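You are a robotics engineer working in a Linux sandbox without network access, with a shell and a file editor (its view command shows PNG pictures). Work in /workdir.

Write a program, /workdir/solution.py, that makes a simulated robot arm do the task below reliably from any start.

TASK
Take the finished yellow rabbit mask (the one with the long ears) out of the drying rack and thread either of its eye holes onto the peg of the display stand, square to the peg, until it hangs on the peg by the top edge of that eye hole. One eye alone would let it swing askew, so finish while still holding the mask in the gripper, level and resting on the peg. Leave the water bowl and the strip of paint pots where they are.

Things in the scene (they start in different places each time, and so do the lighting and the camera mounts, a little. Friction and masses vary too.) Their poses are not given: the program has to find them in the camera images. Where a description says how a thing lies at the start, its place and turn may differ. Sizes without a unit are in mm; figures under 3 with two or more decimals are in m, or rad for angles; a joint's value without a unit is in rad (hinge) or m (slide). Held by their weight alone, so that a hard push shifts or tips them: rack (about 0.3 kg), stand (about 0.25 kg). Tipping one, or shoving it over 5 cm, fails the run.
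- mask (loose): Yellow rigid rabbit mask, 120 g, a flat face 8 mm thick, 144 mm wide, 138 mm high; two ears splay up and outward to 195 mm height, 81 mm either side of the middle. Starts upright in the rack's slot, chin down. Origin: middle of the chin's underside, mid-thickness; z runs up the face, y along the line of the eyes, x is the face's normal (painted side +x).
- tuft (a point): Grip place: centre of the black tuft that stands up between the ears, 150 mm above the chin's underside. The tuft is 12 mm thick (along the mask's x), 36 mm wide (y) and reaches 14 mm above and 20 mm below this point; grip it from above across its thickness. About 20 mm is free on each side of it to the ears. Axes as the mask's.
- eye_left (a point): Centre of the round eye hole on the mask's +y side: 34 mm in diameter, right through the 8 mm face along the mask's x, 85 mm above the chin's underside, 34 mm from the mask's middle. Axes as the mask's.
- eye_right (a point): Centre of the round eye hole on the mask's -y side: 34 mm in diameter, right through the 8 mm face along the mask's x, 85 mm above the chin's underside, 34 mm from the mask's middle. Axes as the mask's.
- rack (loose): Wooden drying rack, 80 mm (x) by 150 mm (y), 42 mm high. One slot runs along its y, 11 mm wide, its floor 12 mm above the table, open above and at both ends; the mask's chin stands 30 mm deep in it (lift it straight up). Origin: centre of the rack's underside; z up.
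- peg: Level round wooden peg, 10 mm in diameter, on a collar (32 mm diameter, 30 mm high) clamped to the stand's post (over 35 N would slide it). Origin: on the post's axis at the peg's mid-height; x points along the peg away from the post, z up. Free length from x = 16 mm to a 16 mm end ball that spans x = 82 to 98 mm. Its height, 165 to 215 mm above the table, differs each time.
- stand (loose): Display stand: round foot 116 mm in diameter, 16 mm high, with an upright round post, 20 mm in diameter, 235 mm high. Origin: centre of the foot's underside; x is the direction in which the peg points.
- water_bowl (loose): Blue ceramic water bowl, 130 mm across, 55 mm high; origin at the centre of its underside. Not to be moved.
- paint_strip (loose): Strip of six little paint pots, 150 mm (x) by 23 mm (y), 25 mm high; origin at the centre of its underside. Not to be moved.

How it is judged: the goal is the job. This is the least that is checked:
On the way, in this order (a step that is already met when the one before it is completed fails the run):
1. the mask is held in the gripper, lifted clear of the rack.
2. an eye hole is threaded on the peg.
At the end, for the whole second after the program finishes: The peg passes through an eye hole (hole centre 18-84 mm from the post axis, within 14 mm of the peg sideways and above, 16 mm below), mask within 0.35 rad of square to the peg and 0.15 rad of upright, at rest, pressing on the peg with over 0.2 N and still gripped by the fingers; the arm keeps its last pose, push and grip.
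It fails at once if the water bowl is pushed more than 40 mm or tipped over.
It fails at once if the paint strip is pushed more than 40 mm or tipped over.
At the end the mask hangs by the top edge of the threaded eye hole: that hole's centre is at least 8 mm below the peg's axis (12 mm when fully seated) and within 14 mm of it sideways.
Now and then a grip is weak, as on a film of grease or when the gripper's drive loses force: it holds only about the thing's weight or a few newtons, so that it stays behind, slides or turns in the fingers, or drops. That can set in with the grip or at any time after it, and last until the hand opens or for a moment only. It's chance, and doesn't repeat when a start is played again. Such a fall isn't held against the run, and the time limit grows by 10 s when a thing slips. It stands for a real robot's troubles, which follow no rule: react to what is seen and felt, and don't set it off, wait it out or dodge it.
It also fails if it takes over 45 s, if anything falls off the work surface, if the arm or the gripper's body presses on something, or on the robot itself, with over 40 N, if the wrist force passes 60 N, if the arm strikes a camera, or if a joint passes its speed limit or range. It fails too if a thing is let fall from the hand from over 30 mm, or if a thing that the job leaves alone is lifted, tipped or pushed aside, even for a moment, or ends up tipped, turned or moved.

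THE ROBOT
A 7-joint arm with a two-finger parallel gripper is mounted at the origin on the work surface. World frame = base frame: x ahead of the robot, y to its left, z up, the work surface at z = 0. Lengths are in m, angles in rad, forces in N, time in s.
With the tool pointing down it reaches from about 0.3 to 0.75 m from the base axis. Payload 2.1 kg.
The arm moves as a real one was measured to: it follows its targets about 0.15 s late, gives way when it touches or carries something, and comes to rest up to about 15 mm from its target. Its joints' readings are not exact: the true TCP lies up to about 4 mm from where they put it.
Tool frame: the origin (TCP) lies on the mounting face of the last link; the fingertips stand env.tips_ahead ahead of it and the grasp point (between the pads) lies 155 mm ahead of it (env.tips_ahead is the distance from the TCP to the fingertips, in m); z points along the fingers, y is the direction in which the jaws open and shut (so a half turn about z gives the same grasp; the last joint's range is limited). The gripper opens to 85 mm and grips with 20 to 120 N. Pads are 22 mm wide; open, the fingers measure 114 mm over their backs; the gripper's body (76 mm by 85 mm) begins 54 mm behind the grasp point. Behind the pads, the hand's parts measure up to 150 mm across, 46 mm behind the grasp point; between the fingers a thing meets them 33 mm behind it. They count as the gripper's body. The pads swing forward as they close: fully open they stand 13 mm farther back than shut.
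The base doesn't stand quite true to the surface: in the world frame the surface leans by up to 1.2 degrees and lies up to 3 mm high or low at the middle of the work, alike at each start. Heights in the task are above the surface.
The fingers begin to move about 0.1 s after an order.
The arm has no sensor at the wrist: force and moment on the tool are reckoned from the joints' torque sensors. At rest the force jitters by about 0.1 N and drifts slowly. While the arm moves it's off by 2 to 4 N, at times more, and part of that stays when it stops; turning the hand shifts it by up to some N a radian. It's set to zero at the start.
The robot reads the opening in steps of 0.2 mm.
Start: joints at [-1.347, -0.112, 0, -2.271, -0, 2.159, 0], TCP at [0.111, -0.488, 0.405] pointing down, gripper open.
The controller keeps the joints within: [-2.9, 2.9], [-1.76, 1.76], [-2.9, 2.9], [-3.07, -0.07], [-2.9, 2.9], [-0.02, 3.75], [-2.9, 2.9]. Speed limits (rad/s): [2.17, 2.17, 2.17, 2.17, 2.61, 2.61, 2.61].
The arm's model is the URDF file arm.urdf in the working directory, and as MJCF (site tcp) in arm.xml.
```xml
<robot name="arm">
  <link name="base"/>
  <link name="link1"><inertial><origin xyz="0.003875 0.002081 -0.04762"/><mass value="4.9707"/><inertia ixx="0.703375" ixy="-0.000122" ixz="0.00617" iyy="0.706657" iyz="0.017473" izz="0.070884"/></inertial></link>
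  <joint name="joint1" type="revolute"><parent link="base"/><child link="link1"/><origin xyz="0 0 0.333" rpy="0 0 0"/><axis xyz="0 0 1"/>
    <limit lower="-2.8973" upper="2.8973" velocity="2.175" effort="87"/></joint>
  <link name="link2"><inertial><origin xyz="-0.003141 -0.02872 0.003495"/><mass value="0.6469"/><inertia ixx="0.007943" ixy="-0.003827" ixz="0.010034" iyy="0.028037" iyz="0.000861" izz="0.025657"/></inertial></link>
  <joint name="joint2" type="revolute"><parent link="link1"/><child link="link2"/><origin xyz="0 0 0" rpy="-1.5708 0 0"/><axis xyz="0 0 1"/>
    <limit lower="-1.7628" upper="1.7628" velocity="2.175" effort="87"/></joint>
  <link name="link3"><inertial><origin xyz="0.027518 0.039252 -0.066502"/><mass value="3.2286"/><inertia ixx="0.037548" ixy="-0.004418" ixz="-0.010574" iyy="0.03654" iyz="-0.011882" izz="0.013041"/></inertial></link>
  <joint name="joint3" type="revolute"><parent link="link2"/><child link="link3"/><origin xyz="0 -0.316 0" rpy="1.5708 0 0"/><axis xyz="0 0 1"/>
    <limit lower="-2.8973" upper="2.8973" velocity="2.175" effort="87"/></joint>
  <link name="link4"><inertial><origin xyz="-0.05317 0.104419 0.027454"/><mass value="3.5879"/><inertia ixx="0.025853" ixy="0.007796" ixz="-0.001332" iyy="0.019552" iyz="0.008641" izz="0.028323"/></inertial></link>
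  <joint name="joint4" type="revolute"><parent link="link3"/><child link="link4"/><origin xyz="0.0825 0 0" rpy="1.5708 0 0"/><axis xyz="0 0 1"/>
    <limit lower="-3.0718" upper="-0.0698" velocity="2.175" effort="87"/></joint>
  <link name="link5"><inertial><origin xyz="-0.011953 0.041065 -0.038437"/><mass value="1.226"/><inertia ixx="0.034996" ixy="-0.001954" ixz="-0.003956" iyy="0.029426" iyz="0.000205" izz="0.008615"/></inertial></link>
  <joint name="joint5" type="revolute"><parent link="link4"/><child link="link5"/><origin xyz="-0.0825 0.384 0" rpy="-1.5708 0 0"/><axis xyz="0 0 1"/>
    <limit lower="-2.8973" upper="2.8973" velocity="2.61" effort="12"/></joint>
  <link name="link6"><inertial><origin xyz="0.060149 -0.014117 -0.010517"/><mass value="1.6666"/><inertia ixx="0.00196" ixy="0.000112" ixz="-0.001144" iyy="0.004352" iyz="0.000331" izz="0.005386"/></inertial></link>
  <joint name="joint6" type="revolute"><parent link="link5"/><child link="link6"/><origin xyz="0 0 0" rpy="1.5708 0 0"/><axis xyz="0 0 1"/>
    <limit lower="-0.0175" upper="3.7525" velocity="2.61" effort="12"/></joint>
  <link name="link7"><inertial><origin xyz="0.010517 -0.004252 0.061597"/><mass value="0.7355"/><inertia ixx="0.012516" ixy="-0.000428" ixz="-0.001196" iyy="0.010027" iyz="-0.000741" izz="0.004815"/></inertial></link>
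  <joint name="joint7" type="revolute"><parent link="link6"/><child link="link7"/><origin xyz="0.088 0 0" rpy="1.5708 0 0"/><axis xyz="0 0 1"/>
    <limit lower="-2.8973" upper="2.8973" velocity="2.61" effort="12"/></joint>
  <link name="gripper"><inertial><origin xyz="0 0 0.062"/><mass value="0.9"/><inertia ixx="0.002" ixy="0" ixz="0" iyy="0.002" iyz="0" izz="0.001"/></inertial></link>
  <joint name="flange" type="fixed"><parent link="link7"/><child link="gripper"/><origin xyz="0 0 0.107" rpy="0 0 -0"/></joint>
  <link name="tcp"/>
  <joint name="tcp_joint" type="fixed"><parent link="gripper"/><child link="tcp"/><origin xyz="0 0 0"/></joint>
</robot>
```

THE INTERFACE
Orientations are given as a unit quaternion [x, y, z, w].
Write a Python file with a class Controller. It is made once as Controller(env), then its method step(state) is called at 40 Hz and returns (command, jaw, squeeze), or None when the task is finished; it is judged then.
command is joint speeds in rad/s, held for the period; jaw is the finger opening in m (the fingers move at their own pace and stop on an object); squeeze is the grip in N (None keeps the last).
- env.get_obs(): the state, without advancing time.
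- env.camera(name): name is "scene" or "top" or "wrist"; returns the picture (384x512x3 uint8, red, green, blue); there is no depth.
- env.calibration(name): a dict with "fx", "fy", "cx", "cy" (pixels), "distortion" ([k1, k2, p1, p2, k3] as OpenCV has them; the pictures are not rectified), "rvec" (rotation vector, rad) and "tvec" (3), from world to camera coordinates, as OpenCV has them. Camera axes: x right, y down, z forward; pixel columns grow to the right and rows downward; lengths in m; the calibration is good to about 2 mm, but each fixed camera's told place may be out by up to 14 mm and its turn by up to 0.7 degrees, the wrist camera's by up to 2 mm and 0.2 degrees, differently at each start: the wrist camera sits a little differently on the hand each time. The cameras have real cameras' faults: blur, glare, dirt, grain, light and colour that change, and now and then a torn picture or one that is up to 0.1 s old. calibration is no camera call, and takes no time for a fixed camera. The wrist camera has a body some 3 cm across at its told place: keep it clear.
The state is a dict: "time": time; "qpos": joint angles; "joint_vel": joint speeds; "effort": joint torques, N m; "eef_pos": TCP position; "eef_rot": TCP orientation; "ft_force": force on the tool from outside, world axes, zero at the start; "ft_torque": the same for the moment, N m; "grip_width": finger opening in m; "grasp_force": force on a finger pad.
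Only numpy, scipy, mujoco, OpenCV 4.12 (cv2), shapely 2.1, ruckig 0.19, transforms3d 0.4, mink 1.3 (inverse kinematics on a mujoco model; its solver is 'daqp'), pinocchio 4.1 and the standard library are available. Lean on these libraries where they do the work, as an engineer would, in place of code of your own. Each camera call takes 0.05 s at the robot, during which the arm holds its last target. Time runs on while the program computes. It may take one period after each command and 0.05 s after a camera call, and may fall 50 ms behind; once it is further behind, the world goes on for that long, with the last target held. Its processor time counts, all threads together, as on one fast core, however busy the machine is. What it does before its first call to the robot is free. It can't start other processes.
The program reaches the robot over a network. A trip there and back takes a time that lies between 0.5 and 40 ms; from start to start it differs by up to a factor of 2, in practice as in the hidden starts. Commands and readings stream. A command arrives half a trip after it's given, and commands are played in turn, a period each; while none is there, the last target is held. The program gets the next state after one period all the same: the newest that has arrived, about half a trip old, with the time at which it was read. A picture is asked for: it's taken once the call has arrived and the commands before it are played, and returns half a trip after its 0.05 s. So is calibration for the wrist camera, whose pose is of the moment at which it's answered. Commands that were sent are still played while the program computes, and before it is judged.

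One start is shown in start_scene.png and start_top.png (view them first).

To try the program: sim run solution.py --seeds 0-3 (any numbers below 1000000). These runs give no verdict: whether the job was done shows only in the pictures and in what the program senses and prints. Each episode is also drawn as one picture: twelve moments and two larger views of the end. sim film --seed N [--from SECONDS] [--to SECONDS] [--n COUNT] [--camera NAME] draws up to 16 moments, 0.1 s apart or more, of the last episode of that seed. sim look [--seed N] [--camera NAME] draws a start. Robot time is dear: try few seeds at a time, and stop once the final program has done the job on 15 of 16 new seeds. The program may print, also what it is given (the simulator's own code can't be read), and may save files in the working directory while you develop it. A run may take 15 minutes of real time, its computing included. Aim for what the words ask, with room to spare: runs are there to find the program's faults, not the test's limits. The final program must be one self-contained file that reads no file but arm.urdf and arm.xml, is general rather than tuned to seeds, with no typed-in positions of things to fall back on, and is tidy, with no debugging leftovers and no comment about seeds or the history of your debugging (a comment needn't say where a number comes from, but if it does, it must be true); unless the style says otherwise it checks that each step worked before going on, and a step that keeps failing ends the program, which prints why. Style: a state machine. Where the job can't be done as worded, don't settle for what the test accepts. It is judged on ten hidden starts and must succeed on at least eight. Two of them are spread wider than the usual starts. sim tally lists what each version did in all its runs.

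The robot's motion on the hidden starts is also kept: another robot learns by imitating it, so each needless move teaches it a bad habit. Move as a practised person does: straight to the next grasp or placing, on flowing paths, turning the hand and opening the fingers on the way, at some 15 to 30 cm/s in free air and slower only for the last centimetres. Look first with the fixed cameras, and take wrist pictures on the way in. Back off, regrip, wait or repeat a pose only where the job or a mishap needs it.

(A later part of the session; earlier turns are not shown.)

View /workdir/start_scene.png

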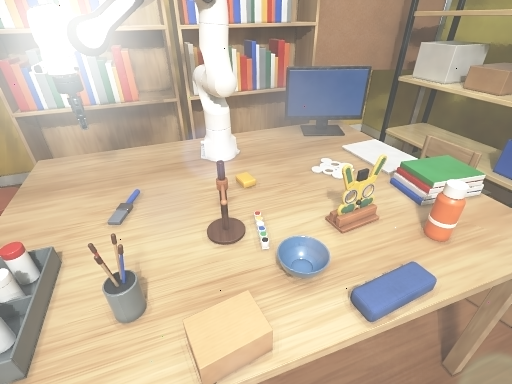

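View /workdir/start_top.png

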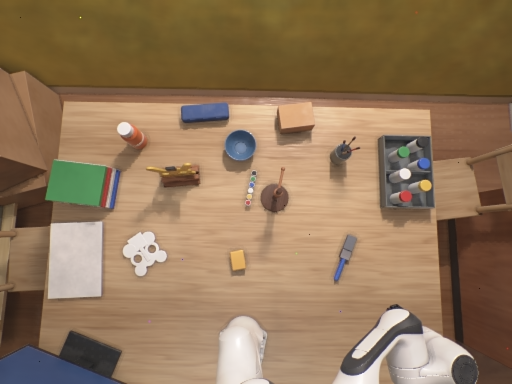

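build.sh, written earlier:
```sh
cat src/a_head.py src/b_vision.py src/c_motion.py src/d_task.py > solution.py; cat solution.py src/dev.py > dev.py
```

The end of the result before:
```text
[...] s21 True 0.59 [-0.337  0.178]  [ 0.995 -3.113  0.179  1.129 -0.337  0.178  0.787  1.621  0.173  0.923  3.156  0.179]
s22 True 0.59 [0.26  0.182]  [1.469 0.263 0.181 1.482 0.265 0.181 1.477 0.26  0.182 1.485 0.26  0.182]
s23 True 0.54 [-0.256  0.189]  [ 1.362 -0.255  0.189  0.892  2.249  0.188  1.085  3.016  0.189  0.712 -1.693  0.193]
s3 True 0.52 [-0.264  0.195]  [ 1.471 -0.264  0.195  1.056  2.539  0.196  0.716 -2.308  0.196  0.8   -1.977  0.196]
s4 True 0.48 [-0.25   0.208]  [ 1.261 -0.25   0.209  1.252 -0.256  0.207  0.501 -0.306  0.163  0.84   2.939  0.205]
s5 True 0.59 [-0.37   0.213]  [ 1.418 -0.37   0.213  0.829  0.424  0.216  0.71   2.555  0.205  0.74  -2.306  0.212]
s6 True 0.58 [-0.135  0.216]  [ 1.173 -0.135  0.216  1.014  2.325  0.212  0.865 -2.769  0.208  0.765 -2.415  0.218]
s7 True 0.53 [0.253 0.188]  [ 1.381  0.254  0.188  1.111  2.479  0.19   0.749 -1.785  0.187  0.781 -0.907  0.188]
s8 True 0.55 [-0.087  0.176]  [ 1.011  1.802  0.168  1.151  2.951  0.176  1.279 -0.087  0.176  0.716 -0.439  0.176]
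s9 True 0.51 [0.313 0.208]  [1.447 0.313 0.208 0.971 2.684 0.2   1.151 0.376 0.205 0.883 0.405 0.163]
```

```bash
cd /workdir; cat src/a_head.py src/b_vision.py
```

```bash
cd /workdir; cat src/c_motion.py src/d_task.py; cat t2.py build.sh src/dev.py
```

```text
"""Take the rabbit mask out of its rack and hang it, still gripped, on the stand's peg.

Vision: the fixed cameras give first guesses by template matching; from then on one
Kalman filter fits the outlines of the known shapes to every picture.
Motion: overlapping jerk-limited strokes, tracked with a model of the compliant arm.
Task: the state machine in Controller.
"""
from collections import Counter, deque
from dataclasses import dataclass

import cv2
import mink
import mujoco
import numpy as np
import ruckig
import shapely
from scipy import ndimage
from scipy.spatial.transform import Rotation

cv2.setNumThreads(1)

DT = 0.025
MM = 0.001
GRASP_AHEAD = 0.155
TUFT_Z = 150 * MM               # above the chin
EYE_Y, EYE_DROP = 34 * MM, 65 * MM  # an eye's centre, beside and below the tuft
SLOT_FLOOR, RACK_TOP = 12 * MM, 42 * MM
POST_TOP, PEG_TIP = 235 * MM, 98 * MM
SEAT_DROP = 12 * MM             # hole centre below the peg's axis when it hangs


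def pose(x=0.0, y=0.0, z=0.0, roll=0.0, pitch=0.0, yaw=0.0):
    """4x4 transform with the rotation Rx(roll) Ry(pitch) Rz(yaw)."""
    (ca, cb, cc), (sa, sb, sc) = np.cos([roll, pitch, yaw]), np.sin([roll, pitch, yaw])
    return np.array([[cb * cc, -cb * sc, sb, x],
                     [ca * sc + sa * sb * cc, ca * cc - sa * sb * sc, -sa * cb, y],
                     [sa * sc - ca * sb * cc, sa * cc + ca * sb * sc, ca * cb, z],
                     [0.0, 0.0, 0.0, 1.0]])


def unpose(T):
    """The six numbers that pose() turns into T."""
    return np.r_[T[:3, 3], np.arctan2(-T[1, 2], T[2, 2]), np.arcsin(np.clip(T[0, 2], -1, 1)),
                 np.arctan2(-T[0, 1], T[0, 0])]


def inverse(T):
    out = np.eye(4)
    out[:3, :3] = T[:3, :3].T
    out[:3, 3] = -T[:3, :3].T @ T[:3, 3]
    return out


def apply(T, points):
    return np.asarray(points) @ T[:3, :3].T + T[:3, 3]


def wrap(angle):
    return (angle + np.pi) % (2 * np.pi) - np.pi


def unit(v):
    return v / (np.linalg.norm(v, axis=-1, keepdims=True) + 1e-12)


# The hand frame lies at the grasp point, z up the fingers, x along the jaws' travel,
# y towards the wrist camera's side.  A well gripped mask has its tuft at the origin.
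TOOL_TO_HAND = np.array([[0, -1, 0, 0], [-1, 0, 0, 0], [0, 0, -1, GRASP_AHEAD], [0, 0, 0, 1.0]])


# ---------------------------------------------------------------- shapes

# How the colour steps from outside an outline to inside it, as weights on relative RGB.
YELLOWER = np.array([-0.5, 1.0, -0.5])
DARKER = np.array([-0.4, -0.4, -0.2])
BROWNER = np.array([0.0, -0.5, -0.5])
ANY_STEP = np.zeros(3)
ALONG_X, ALONG_Z = np.eye(3)[[1, 2, 0]], np.eye(3)


def disc(u, v, radius):
    return shapely.Point(u, v).buffer(radius, quad_segs=12)


def bar(a, b, radius):
    return shapely.LineString([a, b]).buffer(radius, quad_segs=8)


def mirrored(*shapes):
    half = shapely.union_all(shapes)
    return shapely.union(half, shapely.transform(half, lambda p: p * [-1, 1]))


class Prism:
    """A flat shape (mm) drawn out from low to high; axes' rows are its u, v and long axis."""

    def __init__(self, shape, axes, low, high, step=None, spacing=4.0, paint=False):
        self.shape = shapely.transform(shape, lambda p: p * MM)
        shapely.prepare(self.shape)
        self.axes, self.low, self.high = axes, low * MM, high * MM
        self.step, self.paint = step, paint
        self.rings = []
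        for part in shapely.get_parts(shapely.orient_polygons(self.shape)):
            ring = part.exterior
            at = np.linspace(0, ring.length, max(24, int(ring.length / (spacing * MM))), False)
            before, points, after = (
                shapely.get_coordinates(shapely.line_interpolate_point(ring, (at + d) % ring.length))
                for d in (-0.7 * MM, 0, 0.7 * MM))
            self.rings.append((points, unit(after - before)))

    def outline(self, eye):
        """Points, tangents and outward directions of the silhouette as seen from eye."""
        eye = self.axes @ eye
        found = []
        for points, along in self.rings:
            out = along[:, ::-1] * [1, -1]
            facing = np.sum(out * (eye[:2] - points), axis=1)
            wall, flat = facing > 0, np.zeros((len(points), 1))
            for level, side in ((self.low, -1), (self.high, 1)):
                rim = wall != ((eye[2] - level) * side > 0)
                found.append(np.c_[points, flat + level, along, flat, out, flat + side][rim])
            count = int(np.clip((self.high - self.low) / (4 * MM), 4, 30))
            for i in [] if self.paint else np.flatnonzero(wall != np.roll(wall, 1)):
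                k = i if abs(facing[i]) < abs(facing[i - 1]) else i - 1
                found.append([[*points[k], level, 0, 0, 1, *out[k], 0]
                              for level in np.linspace(self.low, self.high, count + 2)[1:-1]])
        return np.vstack(found).reshape(-1, 3, 3) @ self.axes

    def hides(self, points, eye):
        points, eye = points @ self.axes.T, eye @ self.axes.T
        ray = eye - points
        share = (np.array([[self.low], [self.high]]) - points[:, 2]) / (ray[:, 2] + 1e-12)
        share = np.clip(np.sort(share, axis=0), 0, 1).T
        hidden = share[:, 1] > share[:, 0]
        ends = points[hidden, None, :2] + share[hidden, :, None] * ray[hidden, None, :2]
        hidden[hidden] = shapely.intersects(self.shape, shapely.linestrings(ends))
        return hidden


class Ball:
    paint = False

    def __init__(self, centre, radius, step):
        self.centre, self.radius, self.step = np.array(centre) * MM, radius * MM, step

    def outline(self, eye):
        sight = unit(eye - self.centre)
        u = unit(np.cross(sight, [1, 0.01, 0.01]))
        angle = np.linspace(0, 2 * np.pi, 24, False)[:, None]
        out = np.cos(angle) * u + np.sin(angle) * np.cross(sight, u)
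        return np.stack([self.centre + self.radius * out, np.cross(sight, out), out], axis=1)

    def hides(self, points, eye):
        ray, gap = unit(eye - points), self.centre - points
        ahead = np.maximum(np.sum(gap * ray, axis=1), 0)[:, None]
        return np.linalg.norm(gap - ahead * ray, axis=1) < self.radius


# The mask, about its tuft.  Sizes that the task doesn't give were measured in close pictures.
FACE = mirrored(bar((0, -110), (46, -110), 26), shapely.box(0, -150, 31, -110), disc(34, -65, 27.5),
                shapely.box(0, -90, 34, -40), bar((0, -32), (40, -32), 13), bar((41, -31), (68, 32), 13))
GREEN = mirrored(disc(30, -110, 18), disc(53, -107, 11), bar((47, -17), (67, 31), 7) - disc(40, -28, 15))
TUFT, NOSE, MOUTH = shapely.box(-18, -20, 18, 14), disc(0, -93, 8), disc(0, -126.5, 9.5)
EYE_RINGS = mirrored(disc(34, -65, 24))
HELD_MASK = [Prism(FACE, ALONG_X, -4, 4, YELLOWER), Ball((6, 0, -93), 8, DARKER),
             Prism(GREEN | MOUTH | EYE_RINGS, ALONG_X, 4, 4.5, DARKER, 6, paint=True),
             Prism(mirrored(disc(34, -65, 18.5)), ALONG_X, 4, 4.5, -DARKER, 6, paint=True)]
RACKED_MASK = HELD_MASK + [Prism(TUFT, ALONG_X, -6, 6, DARKER),
                           Prism(shapely.box(-24, -100, 24, 100), ALONG_Z, -165, RACK_TOP / MM - 160)]
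STAND = [Prism(disc(0, 0, 58), ALONG_Z, 0, 16, DARKER, 6), Prism(disc(0, 0, 10), ALONG_Z, 16, 235, BROWNER, 2)]
PEG = [Prism(disc(0, 0, 16), ALONG_Z, -15, 15, BROWNER, 3), Prism(disc(0, 0, 5), ALONG_X, 16, 84, BROWNER),
       Ball((90, 0, 0), 8, BROWNER)]


def gripper(opening):
    """Roughly what the gripper hides, in the hand frame."""
    w = opening / MM / 2
    back = 13 * (w / 42.5) ** 2
    finger = shapely.Polygon([(w - 1, back - 21), (w + 13, back - 21), (w + 21, back + 8),
                              (w + 21, 40), (w - 1, 40)])
    across = np.eye(3)[[0, 2, 1]]
    return [Prism(mirrored(finger), across, -13, 13), Prism(mirrored(shapely.box(w + 4, 24, 78, 70)), across, -20, 20),
            Prism(shapely.box(-45, 80, 45, 150), across, -38, 38)]


# ---------------------------------------------------------------- pictures

class Camera:
    def __init__(self, told):
        self.matrix = np.array([[told["fx"], 0, told["cx"]], [0, told["fy"], told["cy"]], [0, 0, 1]])
        self.distortion = np.asarray(told["distortion"], float)
        world_to_camera = np.eye(4)
        world_to_camera[:3, :3] = Rotation.from_rotvec(np.ravel(told["rvec"])).as_matrix()
        world_to_camera[:3, 3] = np.ravel(told["tvec"])
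        self.pose = inverse(world_to_camera)

    def project(self, points):
        """Pixels of points in the camera's frame, and their derivatives by those points."""
        pixels, slopes = cv2.projectPoints(points, np.zeros(3), np.zeros(3), self.matrix, self.distortion)
        return pixels[:, 0], slopes[:, 3:6].reshape(-1, 2, 3)


def sample(image, pixels):
    grid = pixels.reshape(pixels.shape[0], -1, 2).astype(np.float32)
    values = cv2.remap(image, grid, None, cv2.INTER_LINEAR, borderMode=cv2.BORDER_REPLICATE)
    return values.reshape(*pixels.shape[:-1], 3)


def smoothed(picture, sigma):
    return cv2.GaussianBlur(picture.astype(np.float32) + 15, (0, 0), sigma)


WOOD, DARK_WOOD, RACK_WOOD, PEG_WOOD = (215, 170, 120), (75, 48, 38), (130, 80, 50), (155, 100, 68)
YELLOW, LEAF, BLACK = (170, 140, 40), (55, 75, 40), (40, 35, 32)


def spots(shape, spacing):
    """Points (mm) on a grid inside a flat shape."""
    u0, v0, u1, v1 = shape.bounds
    grid = np.mgrid[u0 + 1:u1:spacing, v0 + 1:v1:spacing].reshape(2, -1).T
    return grid[shapely.contains_xy(shape, *grid.T)]


def around(shape, gap, count):
    ring = shape.buffer(gap).exterior
    return shapely.get_coordinates(shapely.line_interpolate_point(ring, np.arange(count) / count, normalized=True))


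def pattern(*patches):
    """Coloured points from (flat points in mm, axes, place on the third axis, colour)."""
    points = [np.c_[flat, np.full(len(flat), level)] @ axes * MM for flat, axes, level, _ in patches]
    colours = [np.tile(colour, (len(flat), 1)) for flat, _, _, colour in patches]
    return np.vstack(points), np.vstack(colours)


class Matcher:
    """Scores placings of a coloured pattern in a fixed camera's picture, whatever the lighting."""
    MIX = np.array([[0.3, 0.3, 0.3], [1.2, -1.2, 0], [0, 0.9, -0.9]], np.float32).T

    def __init__(self, camera, picture):
        self.image = np.log(cv2.undistort(smoothed(picture, 1.0), camera.matrix, camera.distortion) + 1) @ self.MIX
        self.projection = (camera.matrix @ inverse(camera.pose)[:3]).astype(np.float32)

    def score(self, coloured, places, yaw=0.0):
        points, colours = coloured
        wanted = np.log(colours + 16.0) @ self.MIX
        wanted = unit((wanted - wanted.mean(axis=0)).ravel()).astype(np.float32)
        origin = (self.projection[:, :3] @ places.T + self.projection[:, 3:]).astype(np.float32)
        offset = (self.projection[:, :3] @ apply(pose(yaw=yaw), points).T).astype(np.float32)
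        u, v, depth = origin[:, :, None] + offset[:, None, :]
        seen = cv2.remap(self.image, u / depth, v / depth, cv2.INTER_LINEAR, borderMode=cv2.BORDER_REPLICATE)
        seen = seen.reshape(len(places), -1)
        totals = seen @ np.tile(np.eye(3, dtype=np.float32), (len(points), 1))
        spread = np.einsum("ij,ij->i", seen, seen) - np.sum(totals ** 2, axis=1) / len(points)
        return seen @ wanted / np.sqrt(np.maximum(spread, 0) + 0.004 * len(points))


def grid(x, y, z):
    return np.stack(np.meshgrid(x, y, z, indexing="ij"), axis=-1).reshape(-1, 3)


def agreed_place(scene, top, scene_pattern, top_pattern, yaws, slack):
    """Where on the table in reach both cameras best see their patterns: (score, place, yaw)."""
    x, y = np.arange(0.24, 0.78, 0.01), np.arange(-0.48, 0.48, 0.01)
    places = grid(x, y, 0.0)
    above = np.array([top.score(top_pattern, places, yaw) for yaw in yaws]).reshape(-1, len(x), len(y))
    likely = ndimage.maximum_filter(above, (3, slack, slack)).reshape(len(yaws), -1)
    likely = likely > 0.5 * above.max()
    aside = np.zeros(likely.shape)
    for k, yaw in enumerate(yaws):
        if likely[k].any():
            aside[k, likely[k]] = scene.score(scene_pattern, places[likely[k]], yaw)
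    total = above + ndimage.maximum_filter(aside.reshape(above.shape), (3, slack, slack))
    k, i, j = np.unravel_index(total.argmax(), total.shape)
    return total.max() / 2, np.array([x[i], y[j], 0.0]), yaws[k]


def polish(matcher, coloured, place, yaws, reach, step=3 * MM):
    """The best placing of a pattern near a first one: (score, place, yaw)."""
    shifts = np.arange(-reach, reach + step / 2, step)
    places = place + grid(shifts, shifts, 0.0)
    scores = np.array([matcher.score(coloured, places, yaw) for yaw in yaws])
    k, i = np.unravel_index(scores.argmax(), scores.shape)
    return scores.max(), places[i], yaws[k]


def face_pattern():
    """The part of the mask that stands above the rack, about the tuft."""
    shown = shapely.box(-200, -118, 200, 200)
    plain = FACE.buffer(-2) - GREEN.buffer(2) - EYE_RINGS.buffer(1) - NOSE.buffer(3)
    beside = around(FACE | TUFT, 7, 50)
    return pattern((spots(plain & shown, 9), ALONG_X, 4, YELLOW), (spots(GREEN.buffer(-2) & shown, 8), ALONG_X, 4, LEAF),
                   (spots((TUFT | NOSE).buffer(-3), 8), ALONG_X, 4, BLACK),
                   (beside[beside[:, 1] > -100], ALONG_X, 0, WOOD),
                   (spots(mirrored(disc(34, -65, 11)), 9), ALONG_X, 0, WOOD))


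def find_mask(scene, top):
    """A first guess of the tuft's place and the mask's yaw, with its score."""
    outline = shapely.box(-40, -75, 40, 75)
    rack = pattern((spots(mirrored(shapely.box(17, -70, 36, 72)), 15), ALONG_Z, 22, RACK_WOOD),
                   (around(outline, 13, 36), ALONG_Z, 15, WOOD))
    face, colours = face_pattern()
    face = face + [0, 0, SLOT_FLOOR + TUFT_Z], colours
    score, place, yaw = agreed_place(scene, top, face, rack, np.arange(-1.4, 1.5, 0.2), 9)
    _, place, yaw = polish(top, rack, place, yaw + np.arange(-0.2, 0.21, 0.04), 12 * MM)
    _, seen, _ = polish(scene, face, place, [yaw], 50 * MM, 4 * MM)
    along = pose(yaw=yaw)[:3, 1]
    slide = np.clip((seen - place) @ along, -0.03, 0.03)
    return score, place + slide * along + [0, 0, SLOT_FLOOR + TUFT_Z], yaw


def find_stand(scene, top):
    """A first guess of the stand's place, the peg's yaw and height, with its score."""
    foot = (spots(disc(0, 0, 50), 16), ALONG_Z, 16, DARK_WOOD), (around(disc(0, 0, 58), 14, 28), ALONG_Z, 8, WOOD)
    heights = np.arange(70, 200, 12)
    post = [(np.c_[0 * heights + y, heights], ALONG_X, 0, WOOD if y else DARK_WOOD) for y in (-24, 0, 24)]
    whole, foot = pattern(*foot, *post), pattern(*foot)
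    score, place, _ = agreed_place(scene, top, whole, foot, [0.0], 7)
    _, place, _ = polish(top, foot, place, [0.0], 12 * MM, 2 * MM)
    return score, place


def peg_guesses(world, shots, count=4):
    """The best guesses (score, yaw, height) at the peg: a thin stripe, darker or redder than its ground."""
    yaws, heights = np.arange(-np.pi, np.pi, 0.03), np.arange(0.162, 0.219, 0.003)
    yaw, height, along = np.meshgrid(yaws, heights, np.linspace(35, 92, 9) * MM, indexing="ij")
< truncated lines 328-371 >
...ay      # where the outlines are expected
    normals: np.ndarray     # outward, in the picture
    steps: np.ndarray       # the expected colour steps
    slopes: np.ndarray      # derivatives of the pixels by the state
    weights: np.ndarray     # so that small telling parts (the peg's ball, the ears' tips) count


@dataclass
class Fit:
    share: float            # of the outlines that were found in the picture
    x: np.ndarray
    P: np.ndarray


def derivative(function, x):
    value = function(x)
    return value, np.stack([function(x + d) - value for d in 1e-6 * np.eye(len(x))], axis=-1) / 1e-6


def step_strength(inside, outside, level, steps):
    change = (inside - outside) / level
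    return np.where(steps.any(axis=-1), np.einsum("...c,...c->...", change, steps),
                    np.sqrt(np.einsum("...c,...c->...", change, change) / 3))


class World:
    """Iterated Kalman filter over the things' poses and the errors of cameras and arm."""
    MASK, STAND, PEG = slice(0, 6), slice(6, 12), 12
    CAMERA = {"scene": slice(13, 19), "top": slice(19, 25), "wrist": slice(25, 31)}
    ARM = slice(31, 37)
    AGE, BLOOM = 37, 38     # of the picture in hand: its age in 0.1 s, its edges' spread in pixels
    RANGE = {"stand": 39, "peg": 40, "mask": 41}   # shading makes things look nearer or farther from the wrist
    STAND_SLACK = np.array([0.008, 0.008, 0.002, 0.01, 0.01, 0.08, 0.012])

    def __init__(self, cameras, hand):
        self.cameras = cameras
        self.mount = inverse(hand) @ cameras["wrist"].pose
        self.held = False
        self.last_hand = hand
        self.x = np.zeros(42)
        self.P = np.zeros((42, 42))
        self.reset(slice(39, 42), 0, [0.004, 0.005, 0.002])
        for name, shift, turn in (("scene", 0.007, 0.006), ("top", 0.007, 0.006), ("wrist", 0.001, 0.002)):
            self.reset(self.CAMERA[name], 0, [shift] * 3 + [turn] * 3)
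        self.reset(self.ARM, 0, [0.002] * 3 + [0.003] * 3)

    def reset(self, part, value, sigma):
        self.x[part] = value
        self.P[part, :] = self.P[:, part] = 0
        self.loosen(part, sigma)

    def loosen(self, part, sigma):
        index = np.arange(len(self.x))[part]
        self.P[index, index] += np.square(sigma)

    def true_hand(self, x, hand):
        return hand @ pose(*x[self.ARM])

    def frame(self, name, x, hand):
        if name == "hand":
            return self.true_hand(x, hand)
        if name == "stand":
            return pose(*x[self.STAND])
        if name == "peg":
            return pose(*x[self.STAND]) @ pose(z=x[self.PEG])
        if name == "mask":
            return (self.true_hand(x, hand) if self.held else np.eye(4)) @ pose(*x[self.MASK])
        base = self.true_hand(x, hand) @ self.mount if name == "wrist" else self.cameras[name].pose
        return base @ pose(*x[self.CAMERA[name]])

    def seen_from(self, shot, name, x):
        hand = shot.hand + x[self.AGE] * (shot.earlier - shot.hand)
        T = inverse(self.frame(shot.camera, x, hand)) @ self.frame(name, x, hand)
        if shot.camera == "wrist" and name != "hand":
            T[:3, 3] += x[self.RANGE[name]] * unit(apply(T, [0.06 * (name == "peg"), 0, 0]))
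        return T

    def edges(self, shot, names, x):
        """The outlines of the named things that this picture should show."""
        camera = self.cameras[shot.camera]
        solids = [("stand", STAND), ("peg", PEG), ("mask", HELD_MASK if self.held else RACKED_MASK),
                  ("hand", gripper(shot.opening))]
        solids = [(name, parts, inverse(self.seen_from(shot, name, x))) for name, parts in solids]
        found = []
        for name, parts, to_thing in solids:
            if name not in names:
                continue
            eye = to_thing[:3, 3]
            parts = [p for p in parts if p.step is not None and (not p.paint or unit(eye)[0] > 0.3)]
            outlines = [part.outline(eye) for part in parts]
            counts = [len(outline) for outline in outlines]
            steps = np.repeat([part.step for part in parts], counts, axis=0)
            painted = np.repeat([part.paint for part in parts], counts)
            owner = np.repeat([id(part) for part in parts], counts)
            points, along, out = np.vstack(outlines).transpose(1, 0, 2)
            T, dT = derivative(lambda y: self.seen_from(shot, name, y), x)
            sight = unit(points - eye)
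            normal = np.cross(along, sight)
            keep = np.linalg.norm(normal, axis=1) > 0.25
            normal = unit(normal) * np.sign(np.sum(normal * out, axis=1))[:, None]
            pixels, slopes = camera.project(apply(T, points))
            keep &= (apply(T, points)[:, 2] > 0.03) & np.all((pixels > 5) & (pixels < [506, 378]), axis=1)
            beside = apply(T, points + 1.2 * MM * normal + np.outer(painted, [2 * MM, 0, 0]))
            for _, others, to_other in solids:
                for other in others:
                    if not other.paint and keep.any():
                        keep[keep] = ~other.hides(apply(to_other, beside[keep]), to_other[:3, 3])
            if name != "mask":      # seen against the stand itself, an edge may go either way
                behind = apply(solids[0][2], beside)
                far = 3 * behind - 2 * solids[0][2][:3, 3]
                steps[np.any([part.hides(behind, far) for part in STAND], axis=0)] = ANY_STEP
            tangent = unit(np.einsum("nij,nj->ni", slopes, along @ T[:3, :3].T))[:, ::-1] * [1, -1]
            side = np.einsum("ni,nij,nj->n", tangent, slopes, normal @ T[:3, :3].T)
            normals = tangent * np.sign(side)[:, None]
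            slopes = slopes @ np.tensordot(np.c_[points, np.ones(len(points))], dT[:3], (1, 1))
            slopes[:, :, self.BLOOM] = normals
            found.append([a[keep] for a in (pixels + x[self.BLOOM] * normals, normals, steps, slopes, owner)])
        found = [np.concatenate(a) for a in zip(*found)]
        # Thin the points out where they crowd in the picture.
        cells = np.c_[found[0] / (6 if shot.camera == "wrist" else 2), 1.4 * found[1]].round()
        even = np.sort(np.unique(cells, axis=0, return_index=True)[1])
        *found, owner = (a[even] for a in found)
        # Points of a kind share their say: on the stand by part, on the mask by direction.
        kind = owner if "peg" in names else np.round(np.arctan2(*found[1].T) * 2 / np.pi) % 4
        _, kind, counts = np.unique(kind, return_inverse=True, return_counts=True)
        weights = (counts[kind] + 8.0) ** -0.6
        return Edges(*found, weights / weights.sum())

    @staticmethod
    def search(shot, edges, P):
        """The change of state, within its uncertainty, that lays the outlines best on the picture.

        A beam search over the few ways in which that uncertainty moves the outlines most.
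        """
        pick = slice(None, None, 1 + len(edges.pixels) // 110)
        pixels, normals, steps, slopes, weights = (a[pick].astype(np.float32) for a in vars(edges).values())
        root = 1.4 * np.linalg.cholesky(P + 1e-12 * np.eye(len(P)))
        _, size, ways = np.linalg.svd(slopes.reshape(-1, len(P)) @ root, full_matrices=False)
        size, ways = size[:6] / np.sqrt(len(pixels)), ways[:6] @ root.T
        moves = (slopes @ ways.T).reshape(-1, 6).T.astype(np.float32)

        def scores(tries, image, gap):
            at = (tries.astype(np.float32) @ moves).reshape(len(tries), -1, 2) + pixels
            inside, outside = sample(image, at - gap * normals), sample(image, at + gap * normals)
            strength = step_strength(inside, outside, inside + outside, steps)
            return np.clip(strength, -0.05, 0.18) @ weights * (1 - 0.012 * np.sum(tries ** 2, axis=1))

        beam = np.zeros((1, 6))
        coarse = float(np.clip(size[0] / 4, 0.9, 4.5))
        fine = max(0.7, coarse / 2)
        for gap, rounds in ((coarse, [((0, 1, 2), 9, 6), ((2, 3, 4), 1, 4)]),
                            (fine, [((0, 1, 2), 1, 4), ((3, 4, 5), 1, 2), ((0, 1, 2), 1, 1)])):
            image = smoothed(shot.picture, gap * 0.7)
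            for axes, reach, keep in rounds:
                lines = [np.arange(-n, n + 1) * gap / size[k] for k in axes
                         for n in [int(min(2.5 * size[k] / gap, reach))]]
                tries = np.tile(beam[:, None, None, None], (1, *map(len, lines), 1))
                tries[..., axes] += np.stack(np.meshgrid(*lines, indexing="ij"), axis=-1)
                score = []
                for batch in np.array_split(tries.reshape(-1, 6), 1 + tries.size // 12000):
                    if score:
                        yield
                    score.append(scores(batch, image, gap))
                score = np.concatenate(score).reshape(tries.shape[:-1])
                peaks = score == ndimage.maximum_filter(score, (1, 3, 3, 3))
                beam = tries[peaks][np.argsort(-score[peaks])[:keep]]
        yield
        return beam[0] @ ways

    @staticmethod
    def measure(image, pixels, edges, reach):
        """For each outline point, how far out the picture's edge lies, and whether there is one."""
        offsets = np.arange(-reach - 2.0, reach + 3)
        across = pixels[:, None] + offsets[:, None] * edges.normals[:, None]
        tangent = edges.normals[:, None, ::-1] * [1, -1]
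        profile = sum(sample(image, across + d * tangent) for d in (-1.5, 0, 1.5))
        strength = step_strength(profile[:, :-2], profile[:, 2:], profile.mean(axis=1, keepdims=True), edges.steps[:, None])
        left, middle, right = strength[:, :-2], strength[:, 1:-1], strength[:, 2:]
        peaks = (middle >= left) & (middle >= right) & (middle > 0.035)
        merit = peaks * np.sqrt(np.abs(middle)) * np.exp(-0.5 * (offsets[2:-2] / (0.7 * reach)) ** 2)
        best = np.arange(len(merit)), merit.argmax(axis=1)
        fraction = 0.5 * (left - right)[best] / np.minimum((left - 2 * middle + right)[best], -1e-6)
        return offsets[2:-2][best[1]] + np.clip(fraction, -0.5, 0.5), peaks[best]

    def fit(self, shot, names, mask_slack=(0,) * 6, stand_slack=False):
        """Fit the named things' outlines to a picture, yielding between spells of work.

        The slacks allow for the mask or the stand having moved.
        """
        self.prepare(shot)
        prior, P = self.x.copy(), self.P.copy()
        P[:13, :13] += np.diag(np.square(np.r_[mask_slack, stand_slack * self.STAND_SLACK]))
        edges = self.edges(shot, names, prior)
        if len(edges.pixels) < 20:
            return Fit(0.0, prior, P)
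        yield
        x = prior + (yield from self.search(shot, edges, P))
        image = smoothed(shot.picture, 1.2 if shot.camera == "wrist" else 0.6)
        for reach in (6, 3) if shot.camera == "wrist" else (3, 2):
            edges, origin = self.edges(shot, names, x), x
            if len(edges.pixels) < 20:
                return Fit(0.0, prior, P)
            H = np.einsum("ni,nik->nk", edges.normals, edges.slopes)
            for _ in range(3):
                miss, valid = self.measure(image, edges.pixels + edges.slopes @ (x - origin), edges, reach)
                wanted = miss + H @ (x - prior)
                for _ in range(3):
                    miss = wanted - H @ (x - prior)
                    # Neighbouring points err alike, so all of them count as only a few dozen.
                    weight = valid / (1 + (3 * miss / reach) ** 2) ** 2 * min(1.0, (35 if shot.camera == "wrist" else 70) / len(H))
                    after = np.linalg.solve(np.eye(len(P)) + P @ (H.T * weight) @ H, P)
                    x = prior + after @ (H.T @ (weight * wanted))
            yield
        found = valid & (np.abs(miss) < 0.7 * reach)
        self.debug = edges.pixels + edges.slopes @ (x - origin), found
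        return Fit(found @ edges.weights, x, (after + after.T) / 2)

    def accept(self, fit, enough):
        if fit.share >= enough:
            self.x, self.P = fit.x.copy(), fit.P.copy()
        return fit.share >= enough

    def fit_at_once(self, shot, name, enough):
        work = self.fit(shot, [name])
        while True:
            try:
                next(work)
            except StopIteration as end:
                return end.value.share * self.accept(end.value, enough)

    def survey(self, scene, top):
        """Find the mask, the stand and the peg in the fixed cameras' pictures; True if all were found."""
        self.first_scene = scene
        matchers = [Matcher(self.cameras[shot.camera], shot.picture) for shot in (scene, top)]
        mask_score, tuft, yaw = find_mask(*matchers)
        stand_score, foot = find_stand(*matchers)
        self.reset(self.MASK, [*tuft, 0, 0, yaw], [0.015, 0.015, 0.004, 0.012, 0.02, 0.05])
        self.reset(self.STAND, [*foot, 0, 0, 0], [0.015, 0.015, 0.004, 0.012, 0.012, 0])
        self.reset(self.PEG, 0.19, 0)
        if mask_score < 0.3 or stand_score < 0.5 or not all(self.fit_at_once(s, "stand", 0.65) for s in (top, scene)):
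            return False
        x, P, fits = self.x, self.P, []
        for score, *guess in peg_guesses(self, (top, scene)):
            self.x, self.P = x.copy(), P.copy()
            self.reset(slice(11, 13), guess, [0.06, 0.006])
            shares = [self.fit_at_once(shot, "peg", 0.3) for shot in (top, scene)]
            fits.append(Fit(np.average(shares, weights=[1, 2]) + score, self.x, self.P))
        best = max(fits, key=lambda fit: fit.share)
        self.dbg2 = [(f.share, *f.x[11:13]) for f in fits]
        if not self.accept(best, 0.65):
            return False
        self.loosen(slice(11, 13), [0.04, 0.004 if best.share > 1.1 else 0.012])
        self.fit_at_once(scene, "mask", 0.3)
        self.loosen(self.MASK, [0.003, 0.003, 0.001, 0, 0, 0.05])
        return True

    def prepare(self, shot):
        """Allow for the arm's error having changed, and for this picture's own faults."""
        if shot is not self.first_scene:
            way = np.linalg.norm(shot.hand[:3, 3] - self.last_hand[:3, 3])
            self.last_hand = shot.hand
            self.loosen(self.ARM, np.sqrt(way) * np.full(6, 0.002))
        self.reset(self.AGE, 0.05, 0.3)
        self.reset(self.BLOOM, 0, 0.5)

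    def take(self, hand, turn):
        """The fingers have shut on the tuft: from now on the mask's pose is kept in the hand frame."""
        self.in_rack = self.x[self.MASK].copy()

        def in_hand(x):
            x = x.copy()
            place = unpose(inverse(self.true_hand(x, hand)) @ pose(*x[self.MASK]))
            x[self.MASK] = 0, *place[1:4], 0, turn
            return x

        self.x, slopes = derivative(in_hand, self.x)
        self.P = slopes @ self.P @ slopes.T
        self.loosen(self.MASK, [0.0007, 0.001, 0.002, 0.01, 0.01, 0.01])
        self.held = True

    def release(self):
        self.held = False
        self.reset(self.MASK, self.in_rack, [0.003, 0.003, 0.003, 0.01, 0.02, 0.02])
```

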